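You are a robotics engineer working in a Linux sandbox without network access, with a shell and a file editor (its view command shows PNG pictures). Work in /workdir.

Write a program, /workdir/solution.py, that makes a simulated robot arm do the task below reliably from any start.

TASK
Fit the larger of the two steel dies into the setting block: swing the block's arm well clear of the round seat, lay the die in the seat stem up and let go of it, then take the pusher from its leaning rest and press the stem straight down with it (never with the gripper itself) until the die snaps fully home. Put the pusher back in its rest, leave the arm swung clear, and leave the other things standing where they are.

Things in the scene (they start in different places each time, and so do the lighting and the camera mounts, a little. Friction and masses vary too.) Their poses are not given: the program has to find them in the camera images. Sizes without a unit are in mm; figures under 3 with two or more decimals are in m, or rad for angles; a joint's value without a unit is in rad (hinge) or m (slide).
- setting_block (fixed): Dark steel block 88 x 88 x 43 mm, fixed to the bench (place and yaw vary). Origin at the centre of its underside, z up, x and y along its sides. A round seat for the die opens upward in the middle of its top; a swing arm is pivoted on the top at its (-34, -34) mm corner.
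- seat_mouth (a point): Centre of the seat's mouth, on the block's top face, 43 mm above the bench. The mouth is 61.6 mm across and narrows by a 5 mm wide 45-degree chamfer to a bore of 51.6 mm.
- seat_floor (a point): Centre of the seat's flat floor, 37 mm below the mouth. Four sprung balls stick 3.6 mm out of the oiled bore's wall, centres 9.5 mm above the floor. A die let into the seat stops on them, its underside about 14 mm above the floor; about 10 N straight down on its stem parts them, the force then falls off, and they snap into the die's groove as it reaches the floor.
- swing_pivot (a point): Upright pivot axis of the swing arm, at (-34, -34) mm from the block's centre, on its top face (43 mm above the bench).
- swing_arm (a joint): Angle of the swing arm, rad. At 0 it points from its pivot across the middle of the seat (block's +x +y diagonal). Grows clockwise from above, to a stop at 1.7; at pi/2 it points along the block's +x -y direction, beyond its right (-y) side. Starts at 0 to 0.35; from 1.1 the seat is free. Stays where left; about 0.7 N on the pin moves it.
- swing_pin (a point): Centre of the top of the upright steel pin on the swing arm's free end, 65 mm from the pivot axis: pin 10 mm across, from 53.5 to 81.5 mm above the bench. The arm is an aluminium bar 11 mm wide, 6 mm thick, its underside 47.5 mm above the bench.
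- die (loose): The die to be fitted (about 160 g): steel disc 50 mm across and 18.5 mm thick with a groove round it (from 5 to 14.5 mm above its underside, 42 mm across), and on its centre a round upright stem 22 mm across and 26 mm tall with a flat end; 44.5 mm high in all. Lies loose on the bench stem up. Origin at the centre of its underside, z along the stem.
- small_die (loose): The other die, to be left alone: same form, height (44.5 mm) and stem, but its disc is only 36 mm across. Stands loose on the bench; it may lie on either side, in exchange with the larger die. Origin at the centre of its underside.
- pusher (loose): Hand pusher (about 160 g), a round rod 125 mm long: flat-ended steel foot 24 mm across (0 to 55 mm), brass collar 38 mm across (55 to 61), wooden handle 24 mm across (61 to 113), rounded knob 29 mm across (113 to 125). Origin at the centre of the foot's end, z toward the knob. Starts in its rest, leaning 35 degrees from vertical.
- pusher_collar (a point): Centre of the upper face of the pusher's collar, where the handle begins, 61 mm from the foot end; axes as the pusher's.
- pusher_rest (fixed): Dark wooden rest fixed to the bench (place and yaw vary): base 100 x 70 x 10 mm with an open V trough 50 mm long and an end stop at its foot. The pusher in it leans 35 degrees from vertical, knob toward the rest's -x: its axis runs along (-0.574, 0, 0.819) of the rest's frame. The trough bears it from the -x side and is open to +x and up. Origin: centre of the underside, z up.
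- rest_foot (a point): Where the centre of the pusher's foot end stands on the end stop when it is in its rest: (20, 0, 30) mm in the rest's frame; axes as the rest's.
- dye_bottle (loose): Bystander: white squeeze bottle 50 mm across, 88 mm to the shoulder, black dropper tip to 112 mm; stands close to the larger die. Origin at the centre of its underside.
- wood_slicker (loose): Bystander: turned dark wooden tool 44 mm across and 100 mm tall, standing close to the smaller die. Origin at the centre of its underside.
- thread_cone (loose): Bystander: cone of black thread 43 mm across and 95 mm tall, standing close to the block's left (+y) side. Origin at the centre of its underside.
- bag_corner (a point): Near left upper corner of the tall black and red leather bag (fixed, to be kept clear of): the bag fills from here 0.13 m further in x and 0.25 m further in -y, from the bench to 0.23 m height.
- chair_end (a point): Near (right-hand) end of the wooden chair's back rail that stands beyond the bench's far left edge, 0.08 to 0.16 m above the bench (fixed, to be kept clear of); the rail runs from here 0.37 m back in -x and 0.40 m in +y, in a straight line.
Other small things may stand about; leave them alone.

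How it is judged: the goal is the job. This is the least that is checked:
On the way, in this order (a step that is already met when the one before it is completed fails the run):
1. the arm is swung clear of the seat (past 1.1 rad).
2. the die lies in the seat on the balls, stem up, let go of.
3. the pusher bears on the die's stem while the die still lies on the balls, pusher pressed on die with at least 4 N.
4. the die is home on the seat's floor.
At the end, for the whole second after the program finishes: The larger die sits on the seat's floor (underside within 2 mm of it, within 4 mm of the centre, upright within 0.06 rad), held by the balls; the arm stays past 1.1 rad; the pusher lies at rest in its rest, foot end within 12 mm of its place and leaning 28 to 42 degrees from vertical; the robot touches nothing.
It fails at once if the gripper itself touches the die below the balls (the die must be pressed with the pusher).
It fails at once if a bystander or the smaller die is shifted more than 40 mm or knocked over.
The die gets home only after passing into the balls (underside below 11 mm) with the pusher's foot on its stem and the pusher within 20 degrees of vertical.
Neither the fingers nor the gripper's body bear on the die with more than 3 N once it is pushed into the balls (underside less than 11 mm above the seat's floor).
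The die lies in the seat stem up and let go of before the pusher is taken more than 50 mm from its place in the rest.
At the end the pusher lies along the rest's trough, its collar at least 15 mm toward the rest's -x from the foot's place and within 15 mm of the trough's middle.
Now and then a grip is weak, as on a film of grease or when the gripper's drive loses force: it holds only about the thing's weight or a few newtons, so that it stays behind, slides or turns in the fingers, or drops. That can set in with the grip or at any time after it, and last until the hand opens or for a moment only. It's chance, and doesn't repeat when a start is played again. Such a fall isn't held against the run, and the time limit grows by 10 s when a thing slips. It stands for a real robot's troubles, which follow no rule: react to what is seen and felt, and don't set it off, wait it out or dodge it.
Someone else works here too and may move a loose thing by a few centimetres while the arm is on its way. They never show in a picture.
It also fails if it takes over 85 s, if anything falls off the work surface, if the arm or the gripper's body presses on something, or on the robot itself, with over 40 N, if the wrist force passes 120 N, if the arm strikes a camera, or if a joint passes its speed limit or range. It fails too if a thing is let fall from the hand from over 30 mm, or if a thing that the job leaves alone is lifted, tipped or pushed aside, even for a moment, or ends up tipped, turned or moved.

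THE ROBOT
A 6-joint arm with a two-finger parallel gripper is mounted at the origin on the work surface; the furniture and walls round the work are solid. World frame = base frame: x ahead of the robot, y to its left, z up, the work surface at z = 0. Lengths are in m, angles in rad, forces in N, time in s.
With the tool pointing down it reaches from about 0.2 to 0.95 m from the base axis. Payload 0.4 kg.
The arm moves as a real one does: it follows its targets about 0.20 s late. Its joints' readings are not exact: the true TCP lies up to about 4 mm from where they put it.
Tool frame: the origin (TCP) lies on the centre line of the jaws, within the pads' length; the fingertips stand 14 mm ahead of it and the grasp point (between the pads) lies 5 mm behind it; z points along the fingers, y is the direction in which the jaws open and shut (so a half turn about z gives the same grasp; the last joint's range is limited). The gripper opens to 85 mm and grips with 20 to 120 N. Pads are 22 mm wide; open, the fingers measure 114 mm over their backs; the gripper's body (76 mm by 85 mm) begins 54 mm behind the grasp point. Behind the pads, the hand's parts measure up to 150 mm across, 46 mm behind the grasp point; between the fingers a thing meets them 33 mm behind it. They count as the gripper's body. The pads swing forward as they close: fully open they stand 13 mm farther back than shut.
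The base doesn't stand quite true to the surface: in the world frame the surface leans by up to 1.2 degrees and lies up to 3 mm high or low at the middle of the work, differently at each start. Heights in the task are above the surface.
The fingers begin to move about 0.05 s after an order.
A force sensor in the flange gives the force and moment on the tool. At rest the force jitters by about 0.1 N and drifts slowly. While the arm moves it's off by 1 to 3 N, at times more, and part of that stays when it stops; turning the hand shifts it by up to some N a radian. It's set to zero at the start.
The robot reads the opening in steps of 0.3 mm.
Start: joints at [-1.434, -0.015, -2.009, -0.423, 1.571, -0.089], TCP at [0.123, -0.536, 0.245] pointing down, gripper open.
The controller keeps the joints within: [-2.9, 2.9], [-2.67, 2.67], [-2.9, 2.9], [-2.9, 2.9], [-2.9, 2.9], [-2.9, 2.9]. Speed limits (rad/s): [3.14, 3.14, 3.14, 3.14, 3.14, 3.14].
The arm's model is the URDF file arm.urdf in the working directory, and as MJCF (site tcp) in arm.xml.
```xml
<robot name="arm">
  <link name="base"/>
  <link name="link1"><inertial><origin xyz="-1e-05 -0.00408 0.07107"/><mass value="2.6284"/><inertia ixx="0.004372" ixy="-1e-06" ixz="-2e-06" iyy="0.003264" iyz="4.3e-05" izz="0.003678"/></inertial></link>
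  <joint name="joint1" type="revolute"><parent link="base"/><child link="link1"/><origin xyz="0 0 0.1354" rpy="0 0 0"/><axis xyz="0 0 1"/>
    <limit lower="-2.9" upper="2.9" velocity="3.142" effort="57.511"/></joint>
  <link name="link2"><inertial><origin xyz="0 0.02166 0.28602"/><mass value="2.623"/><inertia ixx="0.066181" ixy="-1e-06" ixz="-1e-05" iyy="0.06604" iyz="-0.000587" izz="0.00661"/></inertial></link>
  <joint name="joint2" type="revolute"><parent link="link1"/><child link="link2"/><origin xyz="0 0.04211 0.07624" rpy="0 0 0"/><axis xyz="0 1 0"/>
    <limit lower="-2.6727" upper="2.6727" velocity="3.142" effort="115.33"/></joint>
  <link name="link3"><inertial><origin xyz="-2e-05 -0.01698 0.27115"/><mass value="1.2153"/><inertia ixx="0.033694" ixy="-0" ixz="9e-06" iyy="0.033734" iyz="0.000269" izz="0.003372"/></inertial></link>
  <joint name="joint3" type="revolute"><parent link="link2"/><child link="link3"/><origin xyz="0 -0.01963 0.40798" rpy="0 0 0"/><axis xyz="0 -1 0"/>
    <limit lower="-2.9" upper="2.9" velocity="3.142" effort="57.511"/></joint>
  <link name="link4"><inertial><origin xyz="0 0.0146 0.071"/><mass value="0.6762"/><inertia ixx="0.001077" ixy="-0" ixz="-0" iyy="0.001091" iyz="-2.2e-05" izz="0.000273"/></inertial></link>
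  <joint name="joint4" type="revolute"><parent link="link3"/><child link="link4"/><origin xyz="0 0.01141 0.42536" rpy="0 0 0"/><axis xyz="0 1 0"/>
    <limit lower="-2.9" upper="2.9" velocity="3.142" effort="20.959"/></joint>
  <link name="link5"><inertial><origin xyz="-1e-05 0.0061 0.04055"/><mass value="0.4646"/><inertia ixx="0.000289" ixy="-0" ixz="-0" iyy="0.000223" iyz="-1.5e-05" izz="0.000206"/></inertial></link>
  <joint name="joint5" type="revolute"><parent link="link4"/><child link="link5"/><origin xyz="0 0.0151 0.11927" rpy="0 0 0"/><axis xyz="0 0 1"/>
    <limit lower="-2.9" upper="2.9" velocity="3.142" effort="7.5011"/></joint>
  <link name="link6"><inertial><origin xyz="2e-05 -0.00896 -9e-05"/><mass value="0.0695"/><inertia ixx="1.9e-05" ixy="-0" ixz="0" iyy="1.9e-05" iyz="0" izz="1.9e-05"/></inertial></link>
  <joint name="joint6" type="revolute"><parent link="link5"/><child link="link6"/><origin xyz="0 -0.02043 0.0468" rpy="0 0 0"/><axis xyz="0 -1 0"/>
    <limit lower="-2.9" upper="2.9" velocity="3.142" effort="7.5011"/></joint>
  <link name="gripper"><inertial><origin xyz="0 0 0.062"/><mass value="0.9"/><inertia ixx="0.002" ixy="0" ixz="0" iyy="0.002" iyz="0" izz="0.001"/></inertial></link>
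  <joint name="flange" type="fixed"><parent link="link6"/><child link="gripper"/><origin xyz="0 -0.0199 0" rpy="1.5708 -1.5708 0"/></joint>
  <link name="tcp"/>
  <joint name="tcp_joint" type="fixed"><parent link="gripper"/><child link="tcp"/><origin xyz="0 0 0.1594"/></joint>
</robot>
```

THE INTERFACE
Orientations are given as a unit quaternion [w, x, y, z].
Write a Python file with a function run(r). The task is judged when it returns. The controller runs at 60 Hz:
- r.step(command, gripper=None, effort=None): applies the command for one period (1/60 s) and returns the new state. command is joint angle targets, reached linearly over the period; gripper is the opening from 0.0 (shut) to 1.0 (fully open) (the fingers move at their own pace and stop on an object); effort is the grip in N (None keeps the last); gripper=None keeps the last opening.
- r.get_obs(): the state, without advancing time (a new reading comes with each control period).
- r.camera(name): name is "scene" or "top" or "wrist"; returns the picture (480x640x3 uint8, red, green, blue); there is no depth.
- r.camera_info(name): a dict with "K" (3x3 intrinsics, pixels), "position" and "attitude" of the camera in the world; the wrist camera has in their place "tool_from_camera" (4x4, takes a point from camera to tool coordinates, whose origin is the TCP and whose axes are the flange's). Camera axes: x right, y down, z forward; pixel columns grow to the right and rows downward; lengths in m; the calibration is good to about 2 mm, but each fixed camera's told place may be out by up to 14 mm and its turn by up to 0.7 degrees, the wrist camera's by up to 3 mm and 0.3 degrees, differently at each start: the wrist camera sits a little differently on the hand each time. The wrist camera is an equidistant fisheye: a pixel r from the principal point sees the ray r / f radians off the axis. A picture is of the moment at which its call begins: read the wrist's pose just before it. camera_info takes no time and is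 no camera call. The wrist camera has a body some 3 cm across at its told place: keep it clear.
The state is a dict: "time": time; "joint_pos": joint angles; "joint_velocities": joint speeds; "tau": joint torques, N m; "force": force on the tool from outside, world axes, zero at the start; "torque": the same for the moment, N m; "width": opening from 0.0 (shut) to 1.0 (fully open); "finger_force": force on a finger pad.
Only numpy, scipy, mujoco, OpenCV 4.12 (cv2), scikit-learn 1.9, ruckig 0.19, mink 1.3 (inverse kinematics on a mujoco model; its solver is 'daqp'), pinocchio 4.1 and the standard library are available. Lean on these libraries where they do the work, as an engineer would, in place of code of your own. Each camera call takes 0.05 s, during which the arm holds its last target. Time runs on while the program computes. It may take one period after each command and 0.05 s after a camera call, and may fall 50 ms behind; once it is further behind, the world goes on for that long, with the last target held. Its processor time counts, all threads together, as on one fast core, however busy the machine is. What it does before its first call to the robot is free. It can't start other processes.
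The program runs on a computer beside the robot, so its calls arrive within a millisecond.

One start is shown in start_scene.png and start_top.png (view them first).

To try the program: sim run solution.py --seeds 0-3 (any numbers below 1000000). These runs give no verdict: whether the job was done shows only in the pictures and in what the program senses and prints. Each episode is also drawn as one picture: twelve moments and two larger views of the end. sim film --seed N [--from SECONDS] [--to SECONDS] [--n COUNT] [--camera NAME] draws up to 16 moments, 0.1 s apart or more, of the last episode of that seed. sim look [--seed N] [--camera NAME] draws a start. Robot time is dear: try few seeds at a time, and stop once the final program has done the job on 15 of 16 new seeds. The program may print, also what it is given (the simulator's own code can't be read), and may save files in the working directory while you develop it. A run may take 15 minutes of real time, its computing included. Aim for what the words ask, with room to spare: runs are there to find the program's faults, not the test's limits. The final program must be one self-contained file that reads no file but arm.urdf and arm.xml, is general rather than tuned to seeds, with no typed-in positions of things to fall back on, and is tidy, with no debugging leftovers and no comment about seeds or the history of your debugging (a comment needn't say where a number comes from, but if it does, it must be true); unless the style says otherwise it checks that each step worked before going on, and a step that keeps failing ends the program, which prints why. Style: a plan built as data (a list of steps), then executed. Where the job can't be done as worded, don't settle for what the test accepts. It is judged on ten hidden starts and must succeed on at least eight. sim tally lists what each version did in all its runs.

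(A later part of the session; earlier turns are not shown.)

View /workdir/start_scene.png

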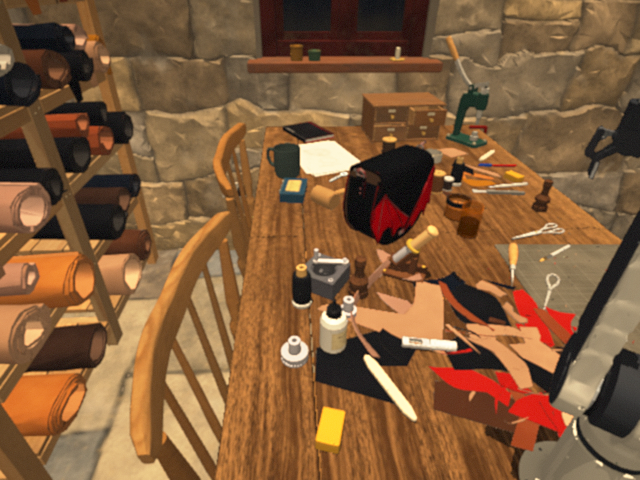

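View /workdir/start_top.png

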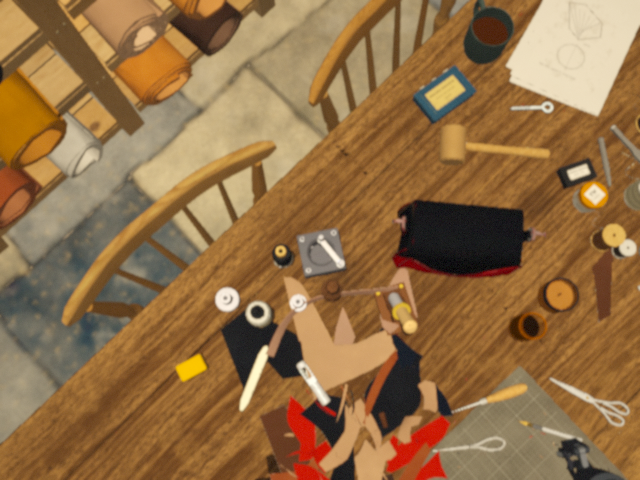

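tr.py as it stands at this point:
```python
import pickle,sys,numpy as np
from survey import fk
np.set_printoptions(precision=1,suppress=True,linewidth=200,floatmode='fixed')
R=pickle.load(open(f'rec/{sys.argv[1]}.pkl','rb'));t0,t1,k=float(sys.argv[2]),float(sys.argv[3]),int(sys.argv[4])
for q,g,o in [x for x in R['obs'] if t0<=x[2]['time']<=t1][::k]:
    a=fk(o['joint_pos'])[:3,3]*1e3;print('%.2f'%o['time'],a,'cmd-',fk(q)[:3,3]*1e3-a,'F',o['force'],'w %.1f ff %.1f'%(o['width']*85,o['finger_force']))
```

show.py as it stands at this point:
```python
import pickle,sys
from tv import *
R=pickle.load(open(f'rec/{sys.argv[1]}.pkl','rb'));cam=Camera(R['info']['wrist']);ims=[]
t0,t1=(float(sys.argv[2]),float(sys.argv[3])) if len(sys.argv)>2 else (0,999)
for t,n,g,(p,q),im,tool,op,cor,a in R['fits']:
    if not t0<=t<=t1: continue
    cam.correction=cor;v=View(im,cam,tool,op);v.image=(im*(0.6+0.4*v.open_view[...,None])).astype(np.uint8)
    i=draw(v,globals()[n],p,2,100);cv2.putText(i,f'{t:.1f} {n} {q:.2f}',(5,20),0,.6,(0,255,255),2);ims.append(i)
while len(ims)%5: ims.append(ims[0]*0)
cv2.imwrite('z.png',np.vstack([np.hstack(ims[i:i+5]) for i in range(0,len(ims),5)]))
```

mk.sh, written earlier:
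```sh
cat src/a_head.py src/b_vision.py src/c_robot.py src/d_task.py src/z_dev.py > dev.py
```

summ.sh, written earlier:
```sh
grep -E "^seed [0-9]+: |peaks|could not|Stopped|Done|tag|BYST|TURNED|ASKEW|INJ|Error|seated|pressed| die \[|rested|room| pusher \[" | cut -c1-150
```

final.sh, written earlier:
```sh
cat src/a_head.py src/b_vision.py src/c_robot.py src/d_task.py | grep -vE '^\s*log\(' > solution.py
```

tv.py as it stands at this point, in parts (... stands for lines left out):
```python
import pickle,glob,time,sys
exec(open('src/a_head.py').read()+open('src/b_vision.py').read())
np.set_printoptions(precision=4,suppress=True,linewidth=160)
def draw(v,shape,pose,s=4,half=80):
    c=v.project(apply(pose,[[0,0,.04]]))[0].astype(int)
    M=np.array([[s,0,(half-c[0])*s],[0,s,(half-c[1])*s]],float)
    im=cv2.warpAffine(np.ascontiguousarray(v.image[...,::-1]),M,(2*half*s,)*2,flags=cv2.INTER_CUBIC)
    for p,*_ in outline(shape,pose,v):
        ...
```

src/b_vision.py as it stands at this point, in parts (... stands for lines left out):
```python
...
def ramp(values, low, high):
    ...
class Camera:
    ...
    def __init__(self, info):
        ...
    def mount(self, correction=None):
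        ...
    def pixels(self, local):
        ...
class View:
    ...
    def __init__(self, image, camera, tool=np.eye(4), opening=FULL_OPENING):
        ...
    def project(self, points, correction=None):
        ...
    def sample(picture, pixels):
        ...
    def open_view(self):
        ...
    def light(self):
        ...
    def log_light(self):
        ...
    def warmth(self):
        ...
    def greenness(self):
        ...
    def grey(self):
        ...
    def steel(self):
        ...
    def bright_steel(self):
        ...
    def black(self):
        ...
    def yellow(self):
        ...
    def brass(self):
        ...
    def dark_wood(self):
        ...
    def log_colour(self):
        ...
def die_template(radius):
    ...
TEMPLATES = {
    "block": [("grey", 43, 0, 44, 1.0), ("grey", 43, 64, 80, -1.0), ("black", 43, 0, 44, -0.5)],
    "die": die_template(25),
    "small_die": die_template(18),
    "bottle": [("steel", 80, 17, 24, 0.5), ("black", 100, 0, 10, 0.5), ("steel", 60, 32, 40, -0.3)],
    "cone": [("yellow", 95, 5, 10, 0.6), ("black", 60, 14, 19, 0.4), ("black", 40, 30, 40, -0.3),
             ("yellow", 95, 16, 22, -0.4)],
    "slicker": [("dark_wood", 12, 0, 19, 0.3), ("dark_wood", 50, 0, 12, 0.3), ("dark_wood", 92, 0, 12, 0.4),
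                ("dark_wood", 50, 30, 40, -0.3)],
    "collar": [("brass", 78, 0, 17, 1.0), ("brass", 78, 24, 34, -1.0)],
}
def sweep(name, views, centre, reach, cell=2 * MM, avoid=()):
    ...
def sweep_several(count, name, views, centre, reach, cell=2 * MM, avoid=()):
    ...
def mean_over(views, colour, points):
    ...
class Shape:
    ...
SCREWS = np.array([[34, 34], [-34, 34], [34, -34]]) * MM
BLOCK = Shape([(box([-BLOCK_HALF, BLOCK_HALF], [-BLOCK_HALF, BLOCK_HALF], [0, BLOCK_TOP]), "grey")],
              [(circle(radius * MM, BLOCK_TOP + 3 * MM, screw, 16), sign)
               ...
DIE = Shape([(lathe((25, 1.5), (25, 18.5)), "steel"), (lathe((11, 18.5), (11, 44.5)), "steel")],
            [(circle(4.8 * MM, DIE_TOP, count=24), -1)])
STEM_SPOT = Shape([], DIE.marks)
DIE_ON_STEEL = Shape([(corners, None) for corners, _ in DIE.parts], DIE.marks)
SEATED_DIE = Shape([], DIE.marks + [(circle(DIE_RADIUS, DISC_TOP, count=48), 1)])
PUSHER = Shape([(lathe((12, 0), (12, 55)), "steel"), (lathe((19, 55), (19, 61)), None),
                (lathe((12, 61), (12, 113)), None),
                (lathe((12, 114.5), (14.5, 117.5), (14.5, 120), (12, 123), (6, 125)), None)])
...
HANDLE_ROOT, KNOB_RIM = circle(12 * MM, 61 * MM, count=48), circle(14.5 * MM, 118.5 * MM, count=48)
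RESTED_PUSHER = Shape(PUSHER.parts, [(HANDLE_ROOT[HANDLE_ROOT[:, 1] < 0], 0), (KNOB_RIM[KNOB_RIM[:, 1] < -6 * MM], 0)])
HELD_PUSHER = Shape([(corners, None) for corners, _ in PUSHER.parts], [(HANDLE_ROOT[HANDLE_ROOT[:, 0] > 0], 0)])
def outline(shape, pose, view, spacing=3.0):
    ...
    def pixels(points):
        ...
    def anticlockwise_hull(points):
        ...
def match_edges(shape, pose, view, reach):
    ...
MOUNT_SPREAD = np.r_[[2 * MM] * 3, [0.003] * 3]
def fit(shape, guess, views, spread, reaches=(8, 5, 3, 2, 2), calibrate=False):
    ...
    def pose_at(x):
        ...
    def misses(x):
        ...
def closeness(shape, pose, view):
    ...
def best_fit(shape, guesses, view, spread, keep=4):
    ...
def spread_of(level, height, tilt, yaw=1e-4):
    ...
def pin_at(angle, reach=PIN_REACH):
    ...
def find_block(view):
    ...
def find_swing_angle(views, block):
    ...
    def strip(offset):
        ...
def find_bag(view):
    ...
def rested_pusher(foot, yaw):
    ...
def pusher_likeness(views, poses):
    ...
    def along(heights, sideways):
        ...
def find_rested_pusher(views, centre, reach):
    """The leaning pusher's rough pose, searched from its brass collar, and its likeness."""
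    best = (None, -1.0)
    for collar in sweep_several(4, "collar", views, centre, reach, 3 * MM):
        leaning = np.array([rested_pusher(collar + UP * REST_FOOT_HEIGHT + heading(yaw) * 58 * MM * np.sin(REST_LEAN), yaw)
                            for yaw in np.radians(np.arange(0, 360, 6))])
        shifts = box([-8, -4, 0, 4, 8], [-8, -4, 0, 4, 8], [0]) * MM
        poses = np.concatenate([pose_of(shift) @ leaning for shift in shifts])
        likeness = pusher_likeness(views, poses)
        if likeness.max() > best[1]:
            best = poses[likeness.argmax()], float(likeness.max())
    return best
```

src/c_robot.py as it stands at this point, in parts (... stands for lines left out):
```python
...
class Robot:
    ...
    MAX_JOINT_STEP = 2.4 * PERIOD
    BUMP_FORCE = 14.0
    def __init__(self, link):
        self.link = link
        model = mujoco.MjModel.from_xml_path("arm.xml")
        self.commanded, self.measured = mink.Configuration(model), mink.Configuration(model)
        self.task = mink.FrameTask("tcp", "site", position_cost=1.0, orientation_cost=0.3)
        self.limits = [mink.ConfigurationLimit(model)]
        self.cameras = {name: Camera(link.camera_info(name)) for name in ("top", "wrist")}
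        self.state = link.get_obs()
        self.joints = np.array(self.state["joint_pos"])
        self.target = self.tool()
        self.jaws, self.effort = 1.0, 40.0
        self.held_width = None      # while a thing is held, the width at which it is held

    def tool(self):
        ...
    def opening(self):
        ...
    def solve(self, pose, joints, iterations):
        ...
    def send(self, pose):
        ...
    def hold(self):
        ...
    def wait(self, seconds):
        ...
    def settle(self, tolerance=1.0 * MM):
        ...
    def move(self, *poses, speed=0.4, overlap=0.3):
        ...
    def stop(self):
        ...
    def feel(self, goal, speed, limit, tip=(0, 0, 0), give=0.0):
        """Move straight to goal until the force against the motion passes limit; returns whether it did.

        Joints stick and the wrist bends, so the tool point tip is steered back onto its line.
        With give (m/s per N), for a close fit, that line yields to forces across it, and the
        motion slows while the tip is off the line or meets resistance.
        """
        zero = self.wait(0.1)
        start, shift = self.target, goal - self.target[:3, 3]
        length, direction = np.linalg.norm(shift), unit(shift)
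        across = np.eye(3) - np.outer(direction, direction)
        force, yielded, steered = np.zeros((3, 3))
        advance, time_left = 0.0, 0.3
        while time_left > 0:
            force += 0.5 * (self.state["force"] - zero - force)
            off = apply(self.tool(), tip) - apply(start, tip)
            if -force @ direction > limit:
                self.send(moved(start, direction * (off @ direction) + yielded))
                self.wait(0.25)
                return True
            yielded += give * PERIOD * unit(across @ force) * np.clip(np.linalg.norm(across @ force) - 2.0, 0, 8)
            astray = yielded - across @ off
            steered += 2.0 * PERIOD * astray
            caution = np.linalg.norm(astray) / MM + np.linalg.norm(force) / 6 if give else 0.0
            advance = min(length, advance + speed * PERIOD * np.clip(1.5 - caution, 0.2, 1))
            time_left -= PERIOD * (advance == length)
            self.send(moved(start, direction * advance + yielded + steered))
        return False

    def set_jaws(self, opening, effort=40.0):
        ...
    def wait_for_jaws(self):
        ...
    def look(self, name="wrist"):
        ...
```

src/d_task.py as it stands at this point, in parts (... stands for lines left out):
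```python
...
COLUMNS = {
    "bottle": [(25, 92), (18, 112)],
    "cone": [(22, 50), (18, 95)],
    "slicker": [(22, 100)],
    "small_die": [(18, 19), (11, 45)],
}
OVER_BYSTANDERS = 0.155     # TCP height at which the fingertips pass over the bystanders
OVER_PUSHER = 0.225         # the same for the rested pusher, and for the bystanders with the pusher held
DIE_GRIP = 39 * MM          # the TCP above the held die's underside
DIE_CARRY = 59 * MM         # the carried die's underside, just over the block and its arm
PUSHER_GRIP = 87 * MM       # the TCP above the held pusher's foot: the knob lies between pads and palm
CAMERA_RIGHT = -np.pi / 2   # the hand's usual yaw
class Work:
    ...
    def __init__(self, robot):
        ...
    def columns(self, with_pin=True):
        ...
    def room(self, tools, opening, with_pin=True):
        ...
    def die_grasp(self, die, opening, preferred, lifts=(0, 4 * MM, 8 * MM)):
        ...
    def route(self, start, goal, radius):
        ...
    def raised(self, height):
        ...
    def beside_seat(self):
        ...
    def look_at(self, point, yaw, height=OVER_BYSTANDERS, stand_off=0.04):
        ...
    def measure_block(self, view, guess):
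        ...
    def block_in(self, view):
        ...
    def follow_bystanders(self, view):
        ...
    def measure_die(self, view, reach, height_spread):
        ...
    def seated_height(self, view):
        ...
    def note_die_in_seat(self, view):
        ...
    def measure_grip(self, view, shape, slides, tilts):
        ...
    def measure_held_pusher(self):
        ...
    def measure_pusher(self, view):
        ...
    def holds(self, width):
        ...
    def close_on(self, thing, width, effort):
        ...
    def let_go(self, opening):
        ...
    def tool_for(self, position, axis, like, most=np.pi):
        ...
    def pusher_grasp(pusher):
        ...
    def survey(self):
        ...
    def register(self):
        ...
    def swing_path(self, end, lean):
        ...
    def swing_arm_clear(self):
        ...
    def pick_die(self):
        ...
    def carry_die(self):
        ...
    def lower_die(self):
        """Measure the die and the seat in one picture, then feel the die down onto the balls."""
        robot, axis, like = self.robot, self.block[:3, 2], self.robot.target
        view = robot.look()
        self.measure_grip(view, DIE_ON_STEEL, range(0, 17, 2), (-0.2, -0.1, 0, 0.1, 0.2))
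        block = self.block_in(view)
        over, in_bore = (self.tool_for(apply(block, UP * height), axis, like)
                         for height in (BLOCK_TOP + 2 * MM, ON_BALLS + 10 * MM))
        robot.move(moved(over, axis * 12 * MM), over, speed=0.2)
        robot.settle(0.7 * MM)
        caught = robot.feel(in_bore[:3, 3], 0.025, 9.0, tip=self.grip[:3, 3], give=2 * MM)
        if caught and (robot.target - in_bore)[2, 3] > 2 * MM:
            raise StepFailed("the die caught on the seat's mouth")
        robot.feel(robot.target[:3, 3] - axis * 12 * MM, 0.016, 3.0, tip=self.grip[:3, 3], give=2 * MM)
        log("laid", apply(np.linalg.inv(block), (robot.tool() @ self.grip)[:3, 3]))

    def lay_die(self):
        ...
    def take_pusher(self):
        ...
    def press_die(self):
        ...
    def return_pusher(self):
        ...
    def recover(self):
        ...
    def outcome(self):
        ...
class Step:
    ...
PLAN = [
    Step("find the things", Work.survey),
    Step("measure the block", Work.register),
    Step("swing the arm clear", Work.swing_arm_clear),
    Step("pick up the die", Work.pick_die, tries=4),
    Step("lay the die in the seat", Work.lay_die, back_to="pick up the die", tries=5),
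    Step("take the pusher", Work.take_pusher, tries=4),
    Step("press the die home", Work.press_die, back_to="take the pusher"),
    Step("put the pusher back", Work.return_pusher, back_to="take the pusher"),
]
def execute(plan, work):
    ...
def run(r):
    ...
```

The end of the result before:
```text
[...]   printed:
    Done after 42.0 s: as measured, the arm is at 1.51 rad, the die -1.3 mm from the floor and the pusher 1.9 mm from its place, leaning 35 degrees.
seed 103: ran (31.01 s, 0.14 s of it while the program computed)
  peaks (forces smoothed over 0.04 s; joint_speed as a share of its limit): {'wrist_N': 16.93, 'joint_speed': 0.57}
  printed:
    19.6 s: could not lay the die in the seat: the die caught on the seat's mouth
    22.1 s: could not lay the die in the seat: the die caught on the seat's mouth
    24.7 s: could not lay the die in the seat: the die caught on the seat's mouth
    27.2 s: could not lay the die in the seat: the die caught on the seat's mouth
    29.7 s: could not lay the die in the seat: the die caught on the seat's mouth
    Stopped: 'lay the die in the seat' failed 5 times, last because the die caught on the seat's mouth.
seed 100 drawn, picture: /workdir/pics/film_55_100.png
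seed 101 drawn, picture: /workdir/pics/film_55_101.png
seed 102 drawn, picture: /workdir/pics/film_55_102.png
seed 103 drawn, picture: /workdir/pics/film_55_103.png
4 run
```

```bash
cd /workdir; sim run dev.py --seeds 103 > o1.txt; sim run dev.py --seeds 101 > o2.txt; cat o1.txt o2.txt | cut -c1-200
```

View /workdir/pics/film_55_103.png

```text
seed 103: ran (34.04 s, 0.21 s of it while the program computed)
  peaks (forces smoothed over 0.04 s; joint_speed as a share of its limit): {'wrist_N': 16.58, 'joint_speed': 0.57}
  printed:
      0.0 == find the things
      0.0 == measure the block
      2.7 block [ 0.546  -0.1183 -0.0036] [ 0.0005 -0.      1.    ] 1.0000 0.2900 0.4211 [-0.     -0.     -0.0003 -0.      0.0001 -0.    ]
      2.7 rest [ 0.4198 -0.3125  0.0267] [ 0.4266 -0.3074  0.0264] 0.8624 bag [ 0.5423 -0.3758 -0.0036]
      2.7 == swing the arm clear
      4.6 block [ 0.5471 -0.1166 -0.0039] [0.0004 0.0014 1.    ] 0.9973 0.2900 0.7342 [ 0.0008 -0.0015 -0.0001  0.0011  0.0002  0.    ]
      4.6 swing room [0.0095 0.0134 0.013  0.0127 0.0137 0.0133 0.0129 0.0127]
     11.7 block [ 0.5472 -0.1165 -0.0041] [-0.0025  0.0036  1.    ] 0.9858 1.4900 0.9414 [ 0.0005 -0.0012 -0.0001  0.0024  0.0008 -0.0011]
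     11.7 == pick up the die
     13.1 die [ 0.4321 -0.0726 -0.0092] moved [ 0.0011  0.0017 -0.0056] 0.9709
     13.1 room 0.0219 -75.0000 0.0000
     14.6 die [ 0.4315 -0.0707 -0.0091] moved [-0.0006  0.0019  0.0001] 0.8879
     16.1 == lay the die in the seat
     16.1 room 0.0228 -105.0000 0.0000
     16.1 route 1 True
    16.9 s: could not lay the die in the seat: it slipped out of the fingers
     16.9 == pick up the die
     18.6 die [ 0.4294 -0.0728 -0.0092] moved [ 0.0005 -0.001  -0.0307] 0.9650
     18.6 room 0.0245 -75.0000 0.0000
     20.1 die [ 0.4288 -0.0709 -0.0092] moved [-0.0006  0.0019  0.    ] 0.8981
     21.6 == lay the die in the seat
     21.6 room 0.0228 -105.0000 0.0000
     21.6 route 1 True
     23.3 held [-0.0011 -0.0003  0.0393] [-0.0005  0.0003 -1.    ] 0.9474 0.0200 59.0556
    25.1 s: could not lay the die in the seat: the die caught on the seat's mouth
     25.1 == pick up the die
     25.1 == lay the die in the seat
     25.1 room 0.0228 -105.0000 0.0000
     25.1 route 1 True
     25.8 held [-0.0011 -0.0003  0.0392] [-0.0007  0.0007 -1.    ] 0.9617 0.0200 59.1169
    27.6 s: could not lay the die in the seat: the die caught on the seat's mouth
     27.6 == pick up the die
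     27.6 == lay the die in the seat
     27.6 room 0.0228 -105.0000 0.0000
     27.6 route 1 True
     28.3 held [-0.0011 -0.0003  0.0392] [-0.0009  0.0012 -1.    ] 0.9748 0.0200 59.1102
    30.2 s: could not lay the die in the seat: the die caught on the seat's mouth
     30.2 == pick up the die
     30.2 == lay the die in the seat
     30.2 room 0.0228 -105.0000 0.0000
     30.2 route 1 True
     30.8 held [-0.0011 -0.0003  0.0391] [-0.0008  0.0015 -1.    ] 0.9481 0.0200 59.1150
    32.7 s: could not lay the die in the seat: the die caught on the seat's mouth
    Stopped: 'lay the die in the seat' failed 5 times, last because the die caught on the seat's mouth.
    tag 297937
seed 103 drawn, picture: /workdir/pics/film_56_103.png
1 run
seed 101: ran (50.14 s, 0.23 s of it while the program computed)
  peaks (forces smoothed over 0.04 s; joint_speed as a share of its limit): {'wrist_N': 23.69, 'joint_speed': 0.59}
  printed:
      0.0 == find the things
      0.0 == measure the block
      2.7 block [ 0.5836 -0.1067 -0.0026] [ 0.0003 -0.0006  1.    ] 1.0000 0.1200 0.6969 [-0.      0.     -0.0002 -0.      0.     -0.    ]
      2.7 rest [ 0.4427 -0.2841  0.0278] [ 0.4474 -0.2801  0.0274] 0.8717 bag [ 0.5434 -0.3685 -0.0026]
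      2.7 == swing the arm clear
      4.6 block [ 0.5846 -0.1067 -0.003 ] [-0.002  0.002  1.   ] 0.9996 0.1200 0.7568 [ 0.0008 -0.0002 -0.0002 -0.      0.0002 -0.    ]
      4.6 swing room [0.0084 0.0137 0.0137 0.0137 0.013  0.0137 0.0137 0.0137]
     11.9 block [ 0.5848 -0.1067 -0.0032] [-0.0043  0.0026  1.    ] 0.9875 1.5000 1.0659 [ 0.0007 -0.0004 -0.0001 -0.0004  0.0006  0.0002]
     11.9 == pick up the die
     13.2 die [ 0.4252 -0.0538 -0.0051] moved [-0.0014 -0.0001 -0.0026] 0.8940
     13.2 room 0.0125 -60.0000 0.0000
     14.8 die [ 0.4247 -0.052  -0.0081] moved [-0.0006  0.0018 -0.0029] 0.8691
     16.3 == lay the die in the seat
     16.3 room 0.0242 -52.5000 0.0000
     16.3 route 3 True
     19.3 held [ 0.     -0.0001  0.0392] [-0.002   0.0002 -1.    ] 0.9655 0.0197 59.6302
    21.1 s: could not lay the die in the seat: the die caught on the seat's mouth
     21.1 == pick up the die
     21.1 == lay the die in the seat
     21.1 room 0.0242 -52.5000 0.0000
     21.1 route 1 True
     21.8 held [ 0.0002 -0.0001  0.0391] [-0.0036  0.0004 -1.    ] 0.9630 0.0197 59.6386
    23.6 s: could not lay the die in the seat: the die caught on the seat's mouth
     23.6 == pick up the die
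     23.6 == lay the die in the seat
     23.6 room 0.0242 -52.5000 0.0000
     23.6 route 1 True
     24.2 held [ 0.0003 -0.0001  0.039 ] [-0.005  0.001 -1.   ] 0.9931 0.0197 59.6111
     27.6 laid [-0.0001  0.0001  0.0184]
     28.9 seated [-0.     -0.0004  0.0184] 0.8611
     28.9 == take the pusher
     31.7 pusher [ 0.0005  0.0051 -0.0055] 35.7273 0.7154
     31.7 pusher room [0.0409]
     34.3 == press the die home
     36.4 held [ 0.0001 -0.0001  0.0872] [-0.0019 -0.0016 -1.    ] 0.8018 0.0227 76.3833
     40.6 pressed True [ 0.0029 -0.0009  0.0474]
     41.5 seated [-0.      0.0001  0.0056] 0.9583
     41.5 == put the pusher back
     44.6 held [ 0.0005 -0.0002  0.0861] [-0.0024 -0.0009 -1.    ] 0.7780 0.0224 78.2759
     46.4 trough [ 0.     -0.0001  0.0014]
     46.9 rested [ 0.0001 -0.0005  0.0012]
     48.7 pusher [-0.0001 -0.0002  0.001 ] 35.9708 0.7285
    Done after 48.7 s: as measured, the arm is at 1.50 rad, the die -0.4 mm from the floor and the pusher 1.0 mm from its place, leaning 36 degrees.
    tag 275831
seed 101 drawn, picture: /workdir/pics/film_57_101.png
1 run
```

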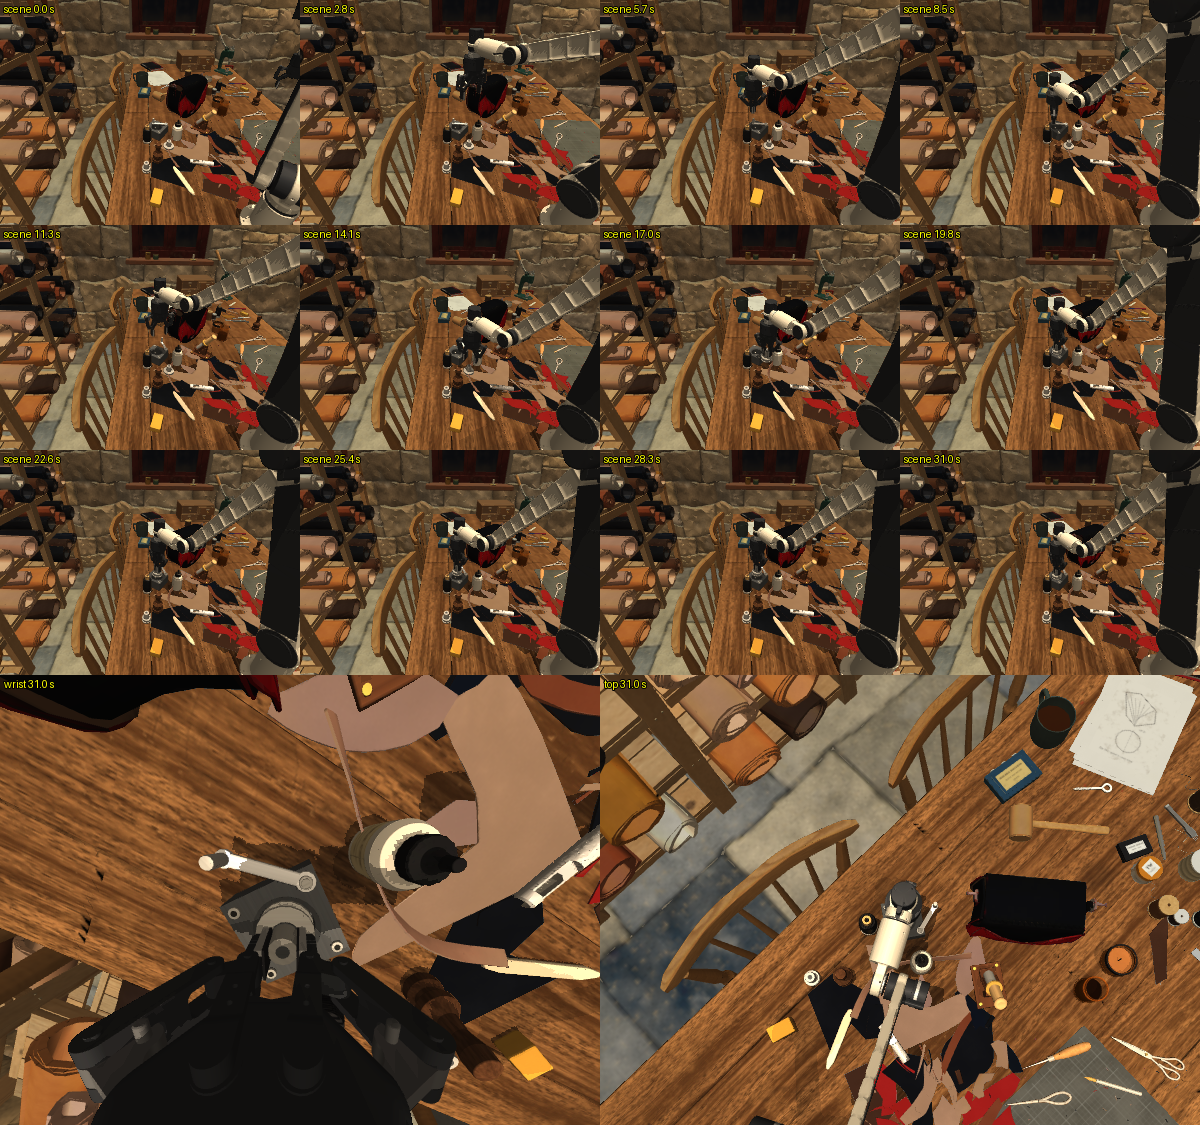

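```bash
cd /workdir; python tr.py 297937 23.3 25.3 3; echo;  python tr.py 297937 26.4 27.7 3; echo; python tr.py 275831 19.8 21.2 3; echo; python tr.py 275831 24.8 27.6 4; python show.py 297937 23 24; cp z.png a.png;  python show.py 275831 19 25
```

```text
23.34 [ 546.1 -116.4   93.9] cmd- [ 1.1 -0.1  0.2] F [-1.1 -1.4 -1.9] w 20.0 ff 59.1
23.39 [ 546.4 -116.2   94.0] cmd- [ 0.4 -0.3 -1.0] F [-1.4 -2.2 -2.1] w 20.0 ff 59.1
23.44 [ 546.7 -115.9   93.9] cmd- [-0.3 -0.6 -2.3] F [-1.1 -1.7 -1.7] w 20.0 ff 59.1
23.49 [ 546.7 -115.4   93.5] cmd- [-0.5 -1.1 -3.4] F [-1.0 -1.0 -1.8] w 20.0 ff 59.1
23.54 [ 547.0 -115.8   93.1] cmd- [-0.7 -0.7 -5.4] F [ 0.0 -1.7 -2.2] w 20.0 ff 59.1
23.59 [ 547.6 -116.3   92.9] cmd- [-1.4 -0.3 -8.2] F [-0.6 -0.9 -1.8] w 20.0 ff 59.1
23.64 [ 548.2 -116.5   92.0] cmd- [ -2.0  -0.0 -10.2] F [-0.6 -1.2 -1.1] w 20.0 ff 59.1
23.69 [ 548.3 -116.6   90.1] cmd- [ -2.0   0.0 -10.3] F [-1.3 -1.1 -1.5] w 20.0 ff 59.1
23.74 [ 547.9 -116.5   87.4] cmd- [-1.7 -0.1 -8.2] F [-0.6 -1.0 -1.7] w 20.0 ff 59.1
23.79 [ 547.4 -116.4   84.7] cmd- [-1.2 -0.2 -5.5] F [-0.9 -0.5 -1.6] w 20.0 ff 59.1
23.84 [ 547.0 -116.3   82.6] cmd- [-0.7 -0.3 -3.4] F [-1.5 -1.5 -1.8] w 20.0 ff 59.1
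23.89 [ 546.7 -116.2   81.3] cmd- [-0.5 -0.3 -2.0] F [-1.1 -1.1 -2.0] w 20.0 ff 59.1
23.94 [ 546.7 -116.2   80.5] cmd- [-0.4 -0.3 -1.2] F [-1.3 -0.9 -1.5] w 20.0 ff 59.1
23.99 [ 546.6 -116.2   80.0] cmd- [-0.4 -0.3 -0.8] F [-1.3 -1.2 -1.5] w 20.0 ff 59.1
24.04 [ 546.6 -116.2   79.8] cmd- [-0.3 -0.3 -0.5] F [-1.3 -1.2 -1.2] w 20.0 ff 59.1
24.09 [ 546.6 -116.2   79.6] cmd- [-0.3 -0.3 -0.4] F [-1.1 -1.1 -1.4] w 20.0 ff 59.1
24.14 [ 546.5 -116.2   79.5] cmd- [-0.3 -0.3 -0.3] F [-0.8 -1.2 -1.4] w 20.0 ff 59.1
24.19 [ 546.5 -116.2   79.5] cmd- [-0.3 -0.4 -1.1] F [-1.2 -0.8 -1.5] w 20.0 ff 59.1
24.24 [ 546.5 -116.2   79.4] cmd- [-0.3 -0.4 -2.3] F [-1.0 -0.9 -1.6] w 20.0 ff 59.1
24.29 [ 546.5 -116.2   79.2] cmd- [-0.4 -0.4 -3.3] F [-1.3 -0.9 -1.5] w 20.0 ff 59.1
24.34 [ 546.5 -116.2   78.5] cmd- [-0.4 -0.5 -3.9] F [-1.2 -1.4 -1.2] w 20.0 ff 59.1
24.39 [ 546.5 -116.2   77.6] cmd- [-0.3 -0.5 -4.2] F [-1.3 -0.8 -1.4] w 20.0 ff 59.1
24.44 [ 546.4 -116.2   76.6] cmd- [-0.3 -0.5 -4.4] F [-1.3 -1.7 -1.4] w 20.0 ff 59.1
24.49 [ 546.3 -116.3   75.4] cmd- [-0.2 -0.5 -4.5] F [-1.1 -1.0 -1.5] w 20.0 ff 59.1
24.54 [ 546.2 -116.4   74.2] cmd- [-0.1 -0.4 -4.5] F [-0.6 -1.1 -1.7] w 20.0 ff 59.1
24.59 [ 546.2 -116.5   73.0] cmd- [-0.1 -0.3 -4.6] F [-0.6 -2.0 -1.8] w 20.0 ff 59.1
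24.64 [ 546.2 -116.6   71.8] cmd- [-0.0 -0.2 -4.6] F [-0.5 -1.5 -1.6] w 20.0 ff 59.1
24.69 [ 546.1 -116.7   70.5] cmd- [ 0.0 -0.2 -4.6] F [-0.6 -1.3 -1.5] w 20.0 ff 59.1
24.74 [ 546.3 -116.6   69.4] cmd- [-0.1 -0.3 -4.7] F [-0.6  0.4  0.0] w 20.0 ff 59.1
24.79 [ 546.9 -116.5   68.8] cmd- [-0.7 -0.4 -4.5] F [-1.7  1.5  2.8] w 20.0 ff 59.4
24.84 [ 547.5 -116.2   68.4] cmd- [-1.5 -0.5 -4.1] F [-4.8  5.1  9.8] w 20.0 ff 60.2
24.89 [ 547.8 -116.1   68.2] cmd- [-1.6 -0.3  0.2] F [-8.8  6.3 14.4] w 20.0 ff 60.7
24.94 [ 547.8 -116.1   68.2] cmd- [-1.6 -0.4  0.2] F [-7.7  5.4 13.0] w 20.0 ff 60.7
24.99 [ 547.8 -116.1   68.2] cmd- [-1.6 -0.4  0.2] F [-7.1  4.6 11.5] w 20.0 ff 60.5
25.04 [ 547.8 -116.2   68.4] cmd- [-1.6 -0.3 -0.0] F [-4.8  3.2  9.2] w 20.0 ff 60.2
25.09 [ 547.8 -116.2   68.5] cmd- [-1.5 -0.3 -0.1] F [-3.2  2.8  7.8] w 20.0 ff 60.0
25.14 [ 547.7 -116.2   68.5] cmd- [-1.5 -0.3  0.4] F [-2.1  2.4  7.1] w 20.0 ff 59.9
25.19 [ 547.6 -116.1   68.5] cmd- [-1.4 -0.3  2.7] F [-2.0  2.4  6.4] w 20.0 ff 59.9
25.24 [ 547.4 -116.1   68.5] cmd- [-1.2 -0.3  6.5] F [-0.6  1.4  4.1] w 20.0 ff 59.7
25.29 [ 546.7 -116.1   68.7] cmd- [-0.5 -0.3 11.2] F [0.5 0.3 0.5] w 20.0 ff 59.4

26.41 [ 546.7 -116.7   81.3] cmd- [-0.4  0.1 -2.0] F [-0.4 -1.2 -1.2] w 20.0 ff 59.1
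26.46 [ 546.6 -116.7   80.6] cmd- [-0.4  0.1 -1.4] F [-0.7 -1.2 -1.1] w 20.0 ff 59.1
26.51 [ 546.5 -116.7   80.2] cmd- [-0.3  0.1 -0.9] F [-0.6 -1.5 -1.1] w 20.0 ff 59.1
26.56 [ 546.5 -116.7   79.9] cmd- [-0.3  0.1 -0.6] F [-0.6 -1.7 -1.0] w 20.0 ff 59.1
26.61 [ 546.4 -116.7   79.7] cmd- [-0.2  0.1 -0.5] F [-0.6 -1.2 -0.9] w 20.0 ff 59.1
26.66 [ 546.4 -116.7   79.6] cmd- [-0.2  0.1 -0.3] F [-0.6 -1.3 -1.3] w 20.0 ff 59.1
26.71 [ 546.4 -116.6   79.5] cmd- [-0.2  0.1 -1.1] F [-0.8 -1.0 -1.1] w 20.0 ff 59.1
26.76 [ 546.4 -116.6   79.4] cmd- [-0.2  0.1 -2.3] F [-0.7 -1.3 -1.2] w 20.0 ff 59.1
26.81 [ 546.4 -116.7   79.1] cmd- [-0.2  0.1 -3.2] F [-0.9 -1.1 -1.0] w 20.0 ff 59.1
26.86 [ 546.4 -116.7   78.5] cmd- [-0.2  0.1 -3.9] F [-0.7 -1.8 -1.3] w 20.0 ff 59.1
26.91 [ 546.3 -116.6   77.6] cmd- [-0.2  0.1 -4.2] F [-0.5 -1.2 -1.5] w 20.0 ff 59.1
26.96 [ 546.3 -116.6   76.5] cmd- [-0.1  0.1 -4.4] F [-0.8 -0.9 -1.4] w 20.0 ff 59.1
27.01 [ 546.2 -116.6   75.4] cmd- [-0.1  0.0 -4.5] F [-1.0 -0.6 -1.3] w 20.0 ff 59.1
27.06 [ 546.2 -116.6   74.2] cmd- [-0.0  0.0 -4.5] F [-0.1 -0.4 -2.0] w 20.0 ff 59.1
27.11 [ 546.2 -116.6   72.9] cmd- [ 0.0  0.0 -4.6] F [-0.3 -0.8 -1.9] w 20.0 ff 59.1
27.16 [ 546.1 -116.6   71.7] cmd- [ 0.0  0.0 -4.6] F [-0.7 -0.8 -1.3] w 20.0 ff 59.1
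27.21 [ 546.1 -116.6   70.5] cmd- [ 0.1  0.0 -4.6] F [-0.6 -1.3 -1.2] w 20.0 ff 59.1
27.26 [ 546.3 -116.5   69.3] cmd- [-0.1 -0.1 -4.7] F [-0.6 -0.4 -0.3] w 20.0 ff 59.2
27.31 [ 546.9 -116.4   68.7] cmd- [-0.7 -0.2 -4.5] F [-0.4  0.6  3.1] w 20.0 ff 59.5
27.36 [ 547.5 -116.2   68.3] cmd- [-1.4 -0.4 -4.1] F [-3.5  4.1  9.4] w 20.0 ff 60.2
27.41 [ 547.8 -116.1   68.1] cmd- [-1.6 -0.4  0.1] F [-8.3  5.5 14.0] w 20.0 ff 60.7
27.46 [ 547.9 -116.0   68.1] cmd- [-1.7 -0.5  0.2] F [-7.9  5.4 13.2] w 20.0 ff 60.8
27.51 [ 547.9 -116.0   68.1] cmd- [-1.7 -0.5  0.2] F [-7.2  4.8 11.9] w 20.0 ff 60.7
27.56 [ 547.8 -116.1   68.2] cmd- [-1.6 -0.4  0.1] F [-5.9  3.9  9.2] w 20.0 ff 60.3
27.61 [ 547.7 -116.1   68.3] cmd- [-1.5 -0.4 -0.0] F [-4.0  3.1  7.8] w 20.0 ff 60.1
27.66 [ 547.7 -116.1   68.4] cmd- [-1.5 -0.4 -0.0] F [-3.3  2.4  7.0] w 20.0 ff 60.0

19.81 [ 585.2 -109.1   88.6] cmd- [-1.0  3.0 -7.7] F [-2.1 -1.1 -1.6] w 19.7 ff 59.6
19.86 [ 584.7 -108.9   85.9] cmd- [-0.5  2.8 -5.1] F [-2.3 -1.6 -2.0] w 19.7 ff 59.6
19.91 [ 584.4 -108.3   83.9] cmd- [-0.2  2.2 -3.1] F [-1.7 -1.0 -1.5] w 19.7 ff 59.6
19.96 [ 584.3 -107.8   82.7] cmd- [-0.1  1.7 -1.9] F [-2.5 -1.1 -1.5] w 19.7 ff 59.6
20.01 [ 584.3 -107.4   82.0] cmd- [-0.1  1.3 -1.1] F [-1.8 -1.4 -1.1] w 19.7 ff 59.6
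20.06 [ 584.3 -107.1   81.6] cmd- [-0.1  1.0 -0.8] F [-1.9 -1.2 -1.4] w 19.7 ff 59.6
20.11 [ 584.4 -106.8   81.4] cmd- [-0.1  0.7 -0.5] F [-2.4 -1.2 -1.3] w 19.7 ff 59.6
20.16 [ 584.4 -106.6   81.3] cmd- [-0.1  0.5 -0.4] F [-2.4 -1.1 -1.0] w 19.7 ff 59.6
20.21 [ 584.4 -106.4   81.2] cmd- [-0.1  0.3 -0.3] F [-2.6 -1.3 -1.2] w 19.7 ff 59.6
20.26 [ 584.3 -106.3   81.1] cmd- [-0.1  0.2 -0.2] F [-2.8 -1.5 -1.0] w 19.7 ff 59.6
20.31 [ 584.3 -106.2   81.0] cmd- [-0.1  0.1 -1.4] F [-2.9 -1.2 -1.0] w 19.7 ff 59.6
20.36 [ 584.4 -106.2   81.0] cmd- [-0.2  0.1 -2.6] F [-2.4 -1.3 -0.7] w 19.7 ff 59.6
20.41 [ 584.4 -106.2   80.6] cmd- [-0.2  0.1 -3.5] F [-2.6 -1.1 -0.9] w 19.7 ff 59.6
20.46 [ 584.4 -106.1   79.9] cmd- [-0.2  0.1 -4.0] F [-2.4 -0.8 -1.5] w 19.7 ff 59.6
20.51 [ 584.3 -106.1   78.9] cmd- [-0.1  0.1 -4.3] F [-2.0 -0.7 -1.4] w 19.7 ff 59.6
20.56 [ 584.2 -106.2   77.8] cmd- [-0.1  0.1 -4.4] F [-2.2 -0.4 -1.5] w 19.7 ff 59.6
20.61 [ 584.2 -106.1   76.6] cmd- [-0.0  0.1 -4.5] F [-2.7 -0.3 -0.7] w 19.7 ff 59.6
20.66 [ 584.2 -106.1   75.4] cmd- [ 0.0  0.0 -4.5] F [-2.5 -1.1 -1.1] w 19.7 ff 59.6
20.71 [ 584.2 -106.1   74.2] cmd- [ 0.0 -0.0 -4.6] F [-2.2 -1.1 -0.7] w 19.7 ff 59.6
20.76 [ 584.2 -106.1   72.9] cmd- [ 0.1 -0.0 -4.6] F [-2.0 -0.9 -1.3] w 19.7 ff 59.6
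20.81 [ 584.3 -105.7   71.9] cmd- [-0.1 -0.3 -4.8] F [-5.6  0.3  3.8] w 19.7 ff 60.2
20.86 [ 584.7 -105.6   71.5] cmd- [-0.6 -0.5 -4.8] F [-13.2   1.0  12.2] w 19.7 ff 61.0
20.91 [ 584.7 -105.0   70.4] cmd- [-0.6 -1.1  1.2] F [-2.8 -1.0 -0.6] w 19.7 ff 59.6
20.96 [ 583.9 -104.6   68.9] cmd- [ 0.2 -1.5  2.6] F [-2.6 -1.6 -2.2] w 19.7 ff 59.6
21.01 [ 584.1 -104.8   69.1] cmd- [-0.0 -1.3  2.4] F [-1.8 -1.5 -0.9] w 19.7 ff 59.6
21.06 [ 583.8 -105.1   68.9] cmd- [ 0.2 -1.0  2.6] F [-3.0 -1.4 -2.3] w 19.7 ff 59.6
21.11 [ 583.8 -105.5   69.0] cmd- [ 0.2 -0.5  2.5] F [-2.5 -1.3 -1.3] w 19.7 ff 59.6
21.16 [ 583.4 -105.7   68.7] cmd- [ 0.7 -0.3  3.3] F [-2.8 -0.9 -2.2] w 19.7 ff 59.6

24.81 [ 584.7 -106.5   83.1] cmd- [-0.6  0.4 -2.5] F [-2.3 -1.1 -1.9] w 19.7 ff 59.6
24.88 [ 584.6 -106.4   82.1] cmd- [-0.4  0.4 -1.5] F [-1.9 -0.8 -1.3] w 19.7 ff 59.6
24.94 [ 584.5 -106.4   81.6] cmd- [-0.3  0.4 -0.9] F [-2.1 -0.8 -1.2] w 19.7 ff 59.6
25.01 [ 584.4 -106.3   81.2] cmd- [-0.3  0.3 -0.6] F [-2.5 -0.9 -1.2] w 19.7 ff 59.6
25.07 [ 584.3 -106.3   81.0] cmd- [-0.2  0.3 -0.4] F [-2.1 -0.8 -1.1] w 19.7 ff 59.6
25.14 [ 584.3 -106.3   80.9] cmd- [-0.1  0.3 -0.7] F [-2.4 -1.0 -1.0] w 19.7 ff 59.6
25.21 [ 584.2 -106.3   80.8] cmd- [-0.1  0.3 -2.2] F [-2.2 -1.1 -1.2] w 19.7 ff 59.6
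25.27 [ 584.3 -106.3   80.4] cmd- [-0.2  0.4 -3.5] F [-2.4 -1.4 -0.7] w 19.7 ff 59.6
25.34 [ 584.2 -106.3   79.3] cmd- [-0.1  0.4 -4.1] F [-2.1 -1.6 -1.2] w 19.7 ff 59.6
25.41 [ 584.1 -106.3   77.9] cmd- [-0.0  0.4 -4.4] F [-1.8 -1.9 -1.3] w 19.7 ff 59.6
25.48 [ 584.1 -106.2   76.4] cmd- [ 0.0  0.4 -4.5] F [-1.9 -1.2 -1.2] w 19.7 ff 59.6
25.54 [ 584.1 -106.2   74.8] cmd- [ 0.1  0.3 -4.5] F [-2.3 -0.9 -1.4] w 19.7 ff 59.6
25.61 [ 584.1 -106.1   73.1] cmd- [ 0.1  0.3 -4.6] F [-1.6 -1.4 -0.6] w 19.7 ff 59.6
25.68 [ 584.3 -105.8   71.7] cmd- [-0.1  0.0 -4.8] F [-4.0 -0.8  0.4] w 19.7 ff 59.7
25.74 [ 584.3 -105.1   69.9] cmd- [-0.2 -0.8 -4.1] F [-2.5 -1.0 -1.5] w 19.7 ff 59.7
25.81 [ 584.3 -105.1   68.2] cmd- [-0.1 -1.0 -2.6] F [-2.1 -1.3 -0.9] w 19.7 ff 59.7
25.88 [ 584.1 -105.6   66.9] cmd- [ 0.0 -0.6 -1.3] F [-2.5 -1.3 -1.2] w 19.7 ff 59.7
25.94 [ 584.0 -105.8   66.2] cmd- [ 0.1 -0.5 -0.6] F [-2.3 -0.8 -1.4] w 19.7 ff 59.7
26.01 [ 584.2 -105.7   65.9] cmd- [ 0.0 -0.6 -0.3] F [-2.0 -1.0 -1.2] w 19.7 ff 59.7
26.07 [ 584.2 -105.7   65.8] cmd- [-0.0 -0.6 -0.1] F [-2.2 -0.8 -1.1] w 19.7 ff 59.7
26.14 [ 584.2 -105.7   65.7] cmd- [-0.1 -0.6 -0.1] F [-2.3 -1.0 -1.1] w 19.7 ff 59.7
26.21 [ 584.2 -105.7   65.7] cmd- [-0.1 -0.7 -0.6] F [-2.2 -1.1 -1.1] w 19.7 ff 59.7
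26.27 [ 584.3 -105.6   65.6] cmd- [-0.1 -0.8 -1.4] F [-2.3 -1.1 -1.0] w 19.7 ff 59.7
26.34 [ 584.3 -105.6   65.2] cmd- [-0.2 -1.0 -1.8] F [-2.5 -1.1 -1.5] w 19.7 ff 59.7
26.41 [ 584.4 -105.5   64.7] cmd- [-0.3 -1.1 -1.9] F [-2.4 -0.8 -1.0] w 19.7 ff 59.7
26.48 [ 584.4 -105.6   64.0] cmd- [-0.3 -1.2 -1.9] F [-1.9 -0.7 -0.9] w 19.7 ff 59.7
26.54 [ 584.3 -105.7   63.3] cmd- [-0.2 -1.2 -2.0] F [-1.6 -0.4 -0.9] w 19.7 ff 59.7
26.61 [ 584.3 -105.7   62.6] cmd- [-0.2 -1.2 -2.1] F [-2.4 -0.9 -1.2] w 19.7 ff 59.7
26.68 [ 584.3 -105.7   61.9] cmd- [-0.3 -1.4 -2.2] F [-1.8 -0.5 -1.4] w 19.7 ff 59.7
26.74 [ 584.4 -105.7   61.1] cmd- [-0.3 -1.5 -2.2] F [-1.7 -0.9 -1.1] w 19.7 ff 59.7
26.81 [ 584.3 -105.7   60.3] cmd- [-0.3 -1.5 -2.2] F [-2.3 -1.0 -1.1] w 19.7 ff 59.7
26.88 [ 584.3 -105.8   59.5] cmd- [-0.3 -1.6 -2.3] F [-2.3 -0.9 -1.2] w 19.7 ff 59.7
26.94 [ 584.3 -105.8   58.7] cmd- [-0.3 -1.7 -2.5] F [-2.5 -0.7 -0.4] w 19.7 ff 59.7
27.01 [ 584.2 -106.0   57.8] cmd- [-0.2 -1.5 -2.4] F [-2.5 -0.6 -0.2] w 19.7 ff 59.7
27.07 [ 584.1 -106.0   56.8] cmd- [-0.1 -1.5 -2.5] F [-2.1  1.2 -0.8] w 19.7 ff 59.7
27.14 [ 584.1 -106.0   55.9] cmd- [-0.0 -1.5 -2.2] F [-3.2  1.9 -0.9] w 19.7 ff 59.7
27.21 [ 584.1 -106.1   54.9] cmd- [-0.0 -1.4 -1.3] F [-2.7  2.3 -0.7] w 19.7 ff 59.7
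27.27 [ 584.1 -106.1   54.3] cmd- [-0.1 -1.2 -0.6] F [-2.9  2.9  0.5] w 19.7 ff 59.8
27.34 [ 584.1 -106.1   54.1] cmd- [-0.2 -1.0 -0.4] F [-4.4  3.0  2.2] w 19.7 ff 59.9
27.41 [ 584.2 -106.0   54.0] cmd- [-0.1  0.3  0.1] F [-4.6  3.3  2.4] w 19.7 ff 59.9
27.48 [ 584.2 -106.0   54.0] cmd- [-0.1  0.3  0.1] F [-4.5  3.5  2.3] w 19.7 ff 59.9
27.54 [ 584.2 -106.0   54.0] cmd- [-0.1  0.3  0.1] F [-4.1  3.3  2.1] w 19.7 ff 59.9
```

```bash
cd /workdir; python - <<'E'
p='src/b_vision.py'; s=open(p).read()
s=s.replace('''        leaning = np.array([rested_pusher(collar + UP * REST_FOOT_HEIGHT + heading(yaw) * 58 * MM * np.sin(REST_LEAN), yaw)
''','''        leaning = np.array([rested_pusher(collar + UP * REST_FOOT_HEIGHT + heading(yaw) * overhang, yaw)
''').replace('''    best = (None, -1.0)
''','''    best, overhang = (None, -1.0), 58 * MM * np.sin(REST_LEAN)
''')
open(p,'w').write(s)
p='src/c_robot.py'; s=open(p).read()
s=s.replace('''the width at which it is held
''','''the width at which it is held
        self.met_force = None       # the force that last ended a guarded motion
''')
s=s.replace('''            if -force @ direction > limit:
''','''            if -force @ direction > limit:
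                self.met_force = force
''')
open(p,'w').write(s)
p='src/d_task.py'; s=open(p).read()
old=s[s.index("        robot.settle(0.7 * MM)\n"):s.index("        robot.feel(robot.target[:3, 3] - axis * 12 * MM")]
s=s.replace(old,'''        for _ in range(5):
            robot.settle(0.7 * MM)
            caught = robot.feel(in_bore[:3, 3], 0.022, 7.0, tip=self.grip[:3, 3], give=2 * MM)
            short = (robot.target - in_bore)[2, 3]
            if not caught or short < 2 * MM:
                break
            # The chamfer pushes the die toward the middle: back off and try a little farther that way.
            in_bore = moved(in_bore, unit(robot.met_force * [1, 1, 0]) * 0.9 * MM)
            log("  NUDGE", short, robot.met_force)
            robot.move(moved(in_bore, axis * (short + 4 * MM)), speed=0.05)
        else:
            raise StepFailed("the die keeps catching on the seat's mouth")
''')
open(p,'w').write(s)
E
sed -i 's/BYST|/BYST|NUDGE|/' summ.sh; sh final.sh; sh mk.sh; sim run dev.py --seeds 103 > o1.txt; sim run dev.py --seeds 101 > o2.txt; cat o1.txt o2.txt | sh summ.sh
```

```text
seed 103: ran (45.97 s, 0.22 s of it while the program computed)
  peaks (forces smoothed over 0.04 s; joint_speed as a share of its limit): {'wrist_N': 23.12, 'joint_speed': 0.57}
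      4.6 swing room [0.0095 0.0134 0.013  0.0127 0.0137 0.0133 0.0129 0.0127]
     13.1 die [ 0.4321 -0.0726 -0.0092] moved [ 0.001   0.0018 -0.0056] 0.9678
     13.1 room 0.0219 -75.0000 0.0000
     14.7 die [ 0.4315 -0.0707 -0.0092] moved [-0.0006  0.0019  0.0001] 0.8875
     16.1 room 0.0227 -105.0000 0.0000
     19.7   NUDGE 0.0042 [-3.1511  5.3516  8.1866]
     24.2 laid [0.0021 0.0013 0.0165]
     25.5 seated [ 0.0002 -0.0003  0.0194] 1.0000
     28.0 pusher [ 0.002   0.005  -0.0051] 35.6953 0.7414
     28.0 pusher room [0.0669]
     36.7 pressed True [ 0.0025 -0.0018  0.0477]
     37.5 seated [-0.0001  0.0002  0.0045] 0.9722
     42.4 trough [-0.0001  0.0001  0.0012]
     43.0 rested [ 0.     -0.0004  0.0007]
     44.6 pusher [-0.0003 -0.0001  0.0004] 35.3791 0.6695
    Done after 44.6 s: as measured, the arm is at 1.49 rad, the die -1.5 mm from the floor and the pusher 0.5 mm from its place, leaning 35 degrees.
    tag 297937
seed 101: ran (50.48 s, 0.37 s of it while the program computed)
  peaks (forces smoothed over 0.04 s; joint_speed as a share of its limit): {'wrist_N': 21.42, 'joint_speed': 0.59}
      4.6 swing room [0.0084 0.0137 0.0137 0.0137 0.013  0.0137 0.0137 0.0137]
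     13.3 die [ 0.4252 -0.0538 -0.0051] moved [-0.0014 -0.0001 -0.0025] 0.8934
     13.3 room 0.0125 -60.0000 0.0000
     14.9 die [ 0.4247 -0.052  -0.008 ] moved [-0.0005  0.0018 -0.0028] 0.8570
     16.5 room 0.0242 -52.5000 0.0000
     21.3   NUDGE 0.0059 [-5.4743  1.3585  7.3307]
     22.7   NUDGE 0.0061 [-4.3353  1.0731  7.0515]
     28.0 laid [-0.0015  0.0016  0.0203]
     29.3 seated [ 0.0001 -0.0002  0.0197] 0.9670
     32.1 pusher [ 0.0005  0.0052 -0.0056] 35.6939 0.7308
     32.1 pusher room [0.0408]
     40.9 pressed True [ 0.0028 -0.0009  0.0472]
     41.7 seated [0.     0.0001 0.0044] 0.9306
     46.7 trough [-0.     -0.0003  0.0015]
     47.2 rested [ 0.     -0.0006  0.0013]
     49.0 pusher [ 0.0005  0.0004 -0.0002] 35.8835 0.7325
    Done after 49.0 s: as measured, the arm is at 1.50 rad, the die -1.6 mm from the floor and the pusher 0.7 mm from its place, leaning 36 degrees.
    tag 275831
```

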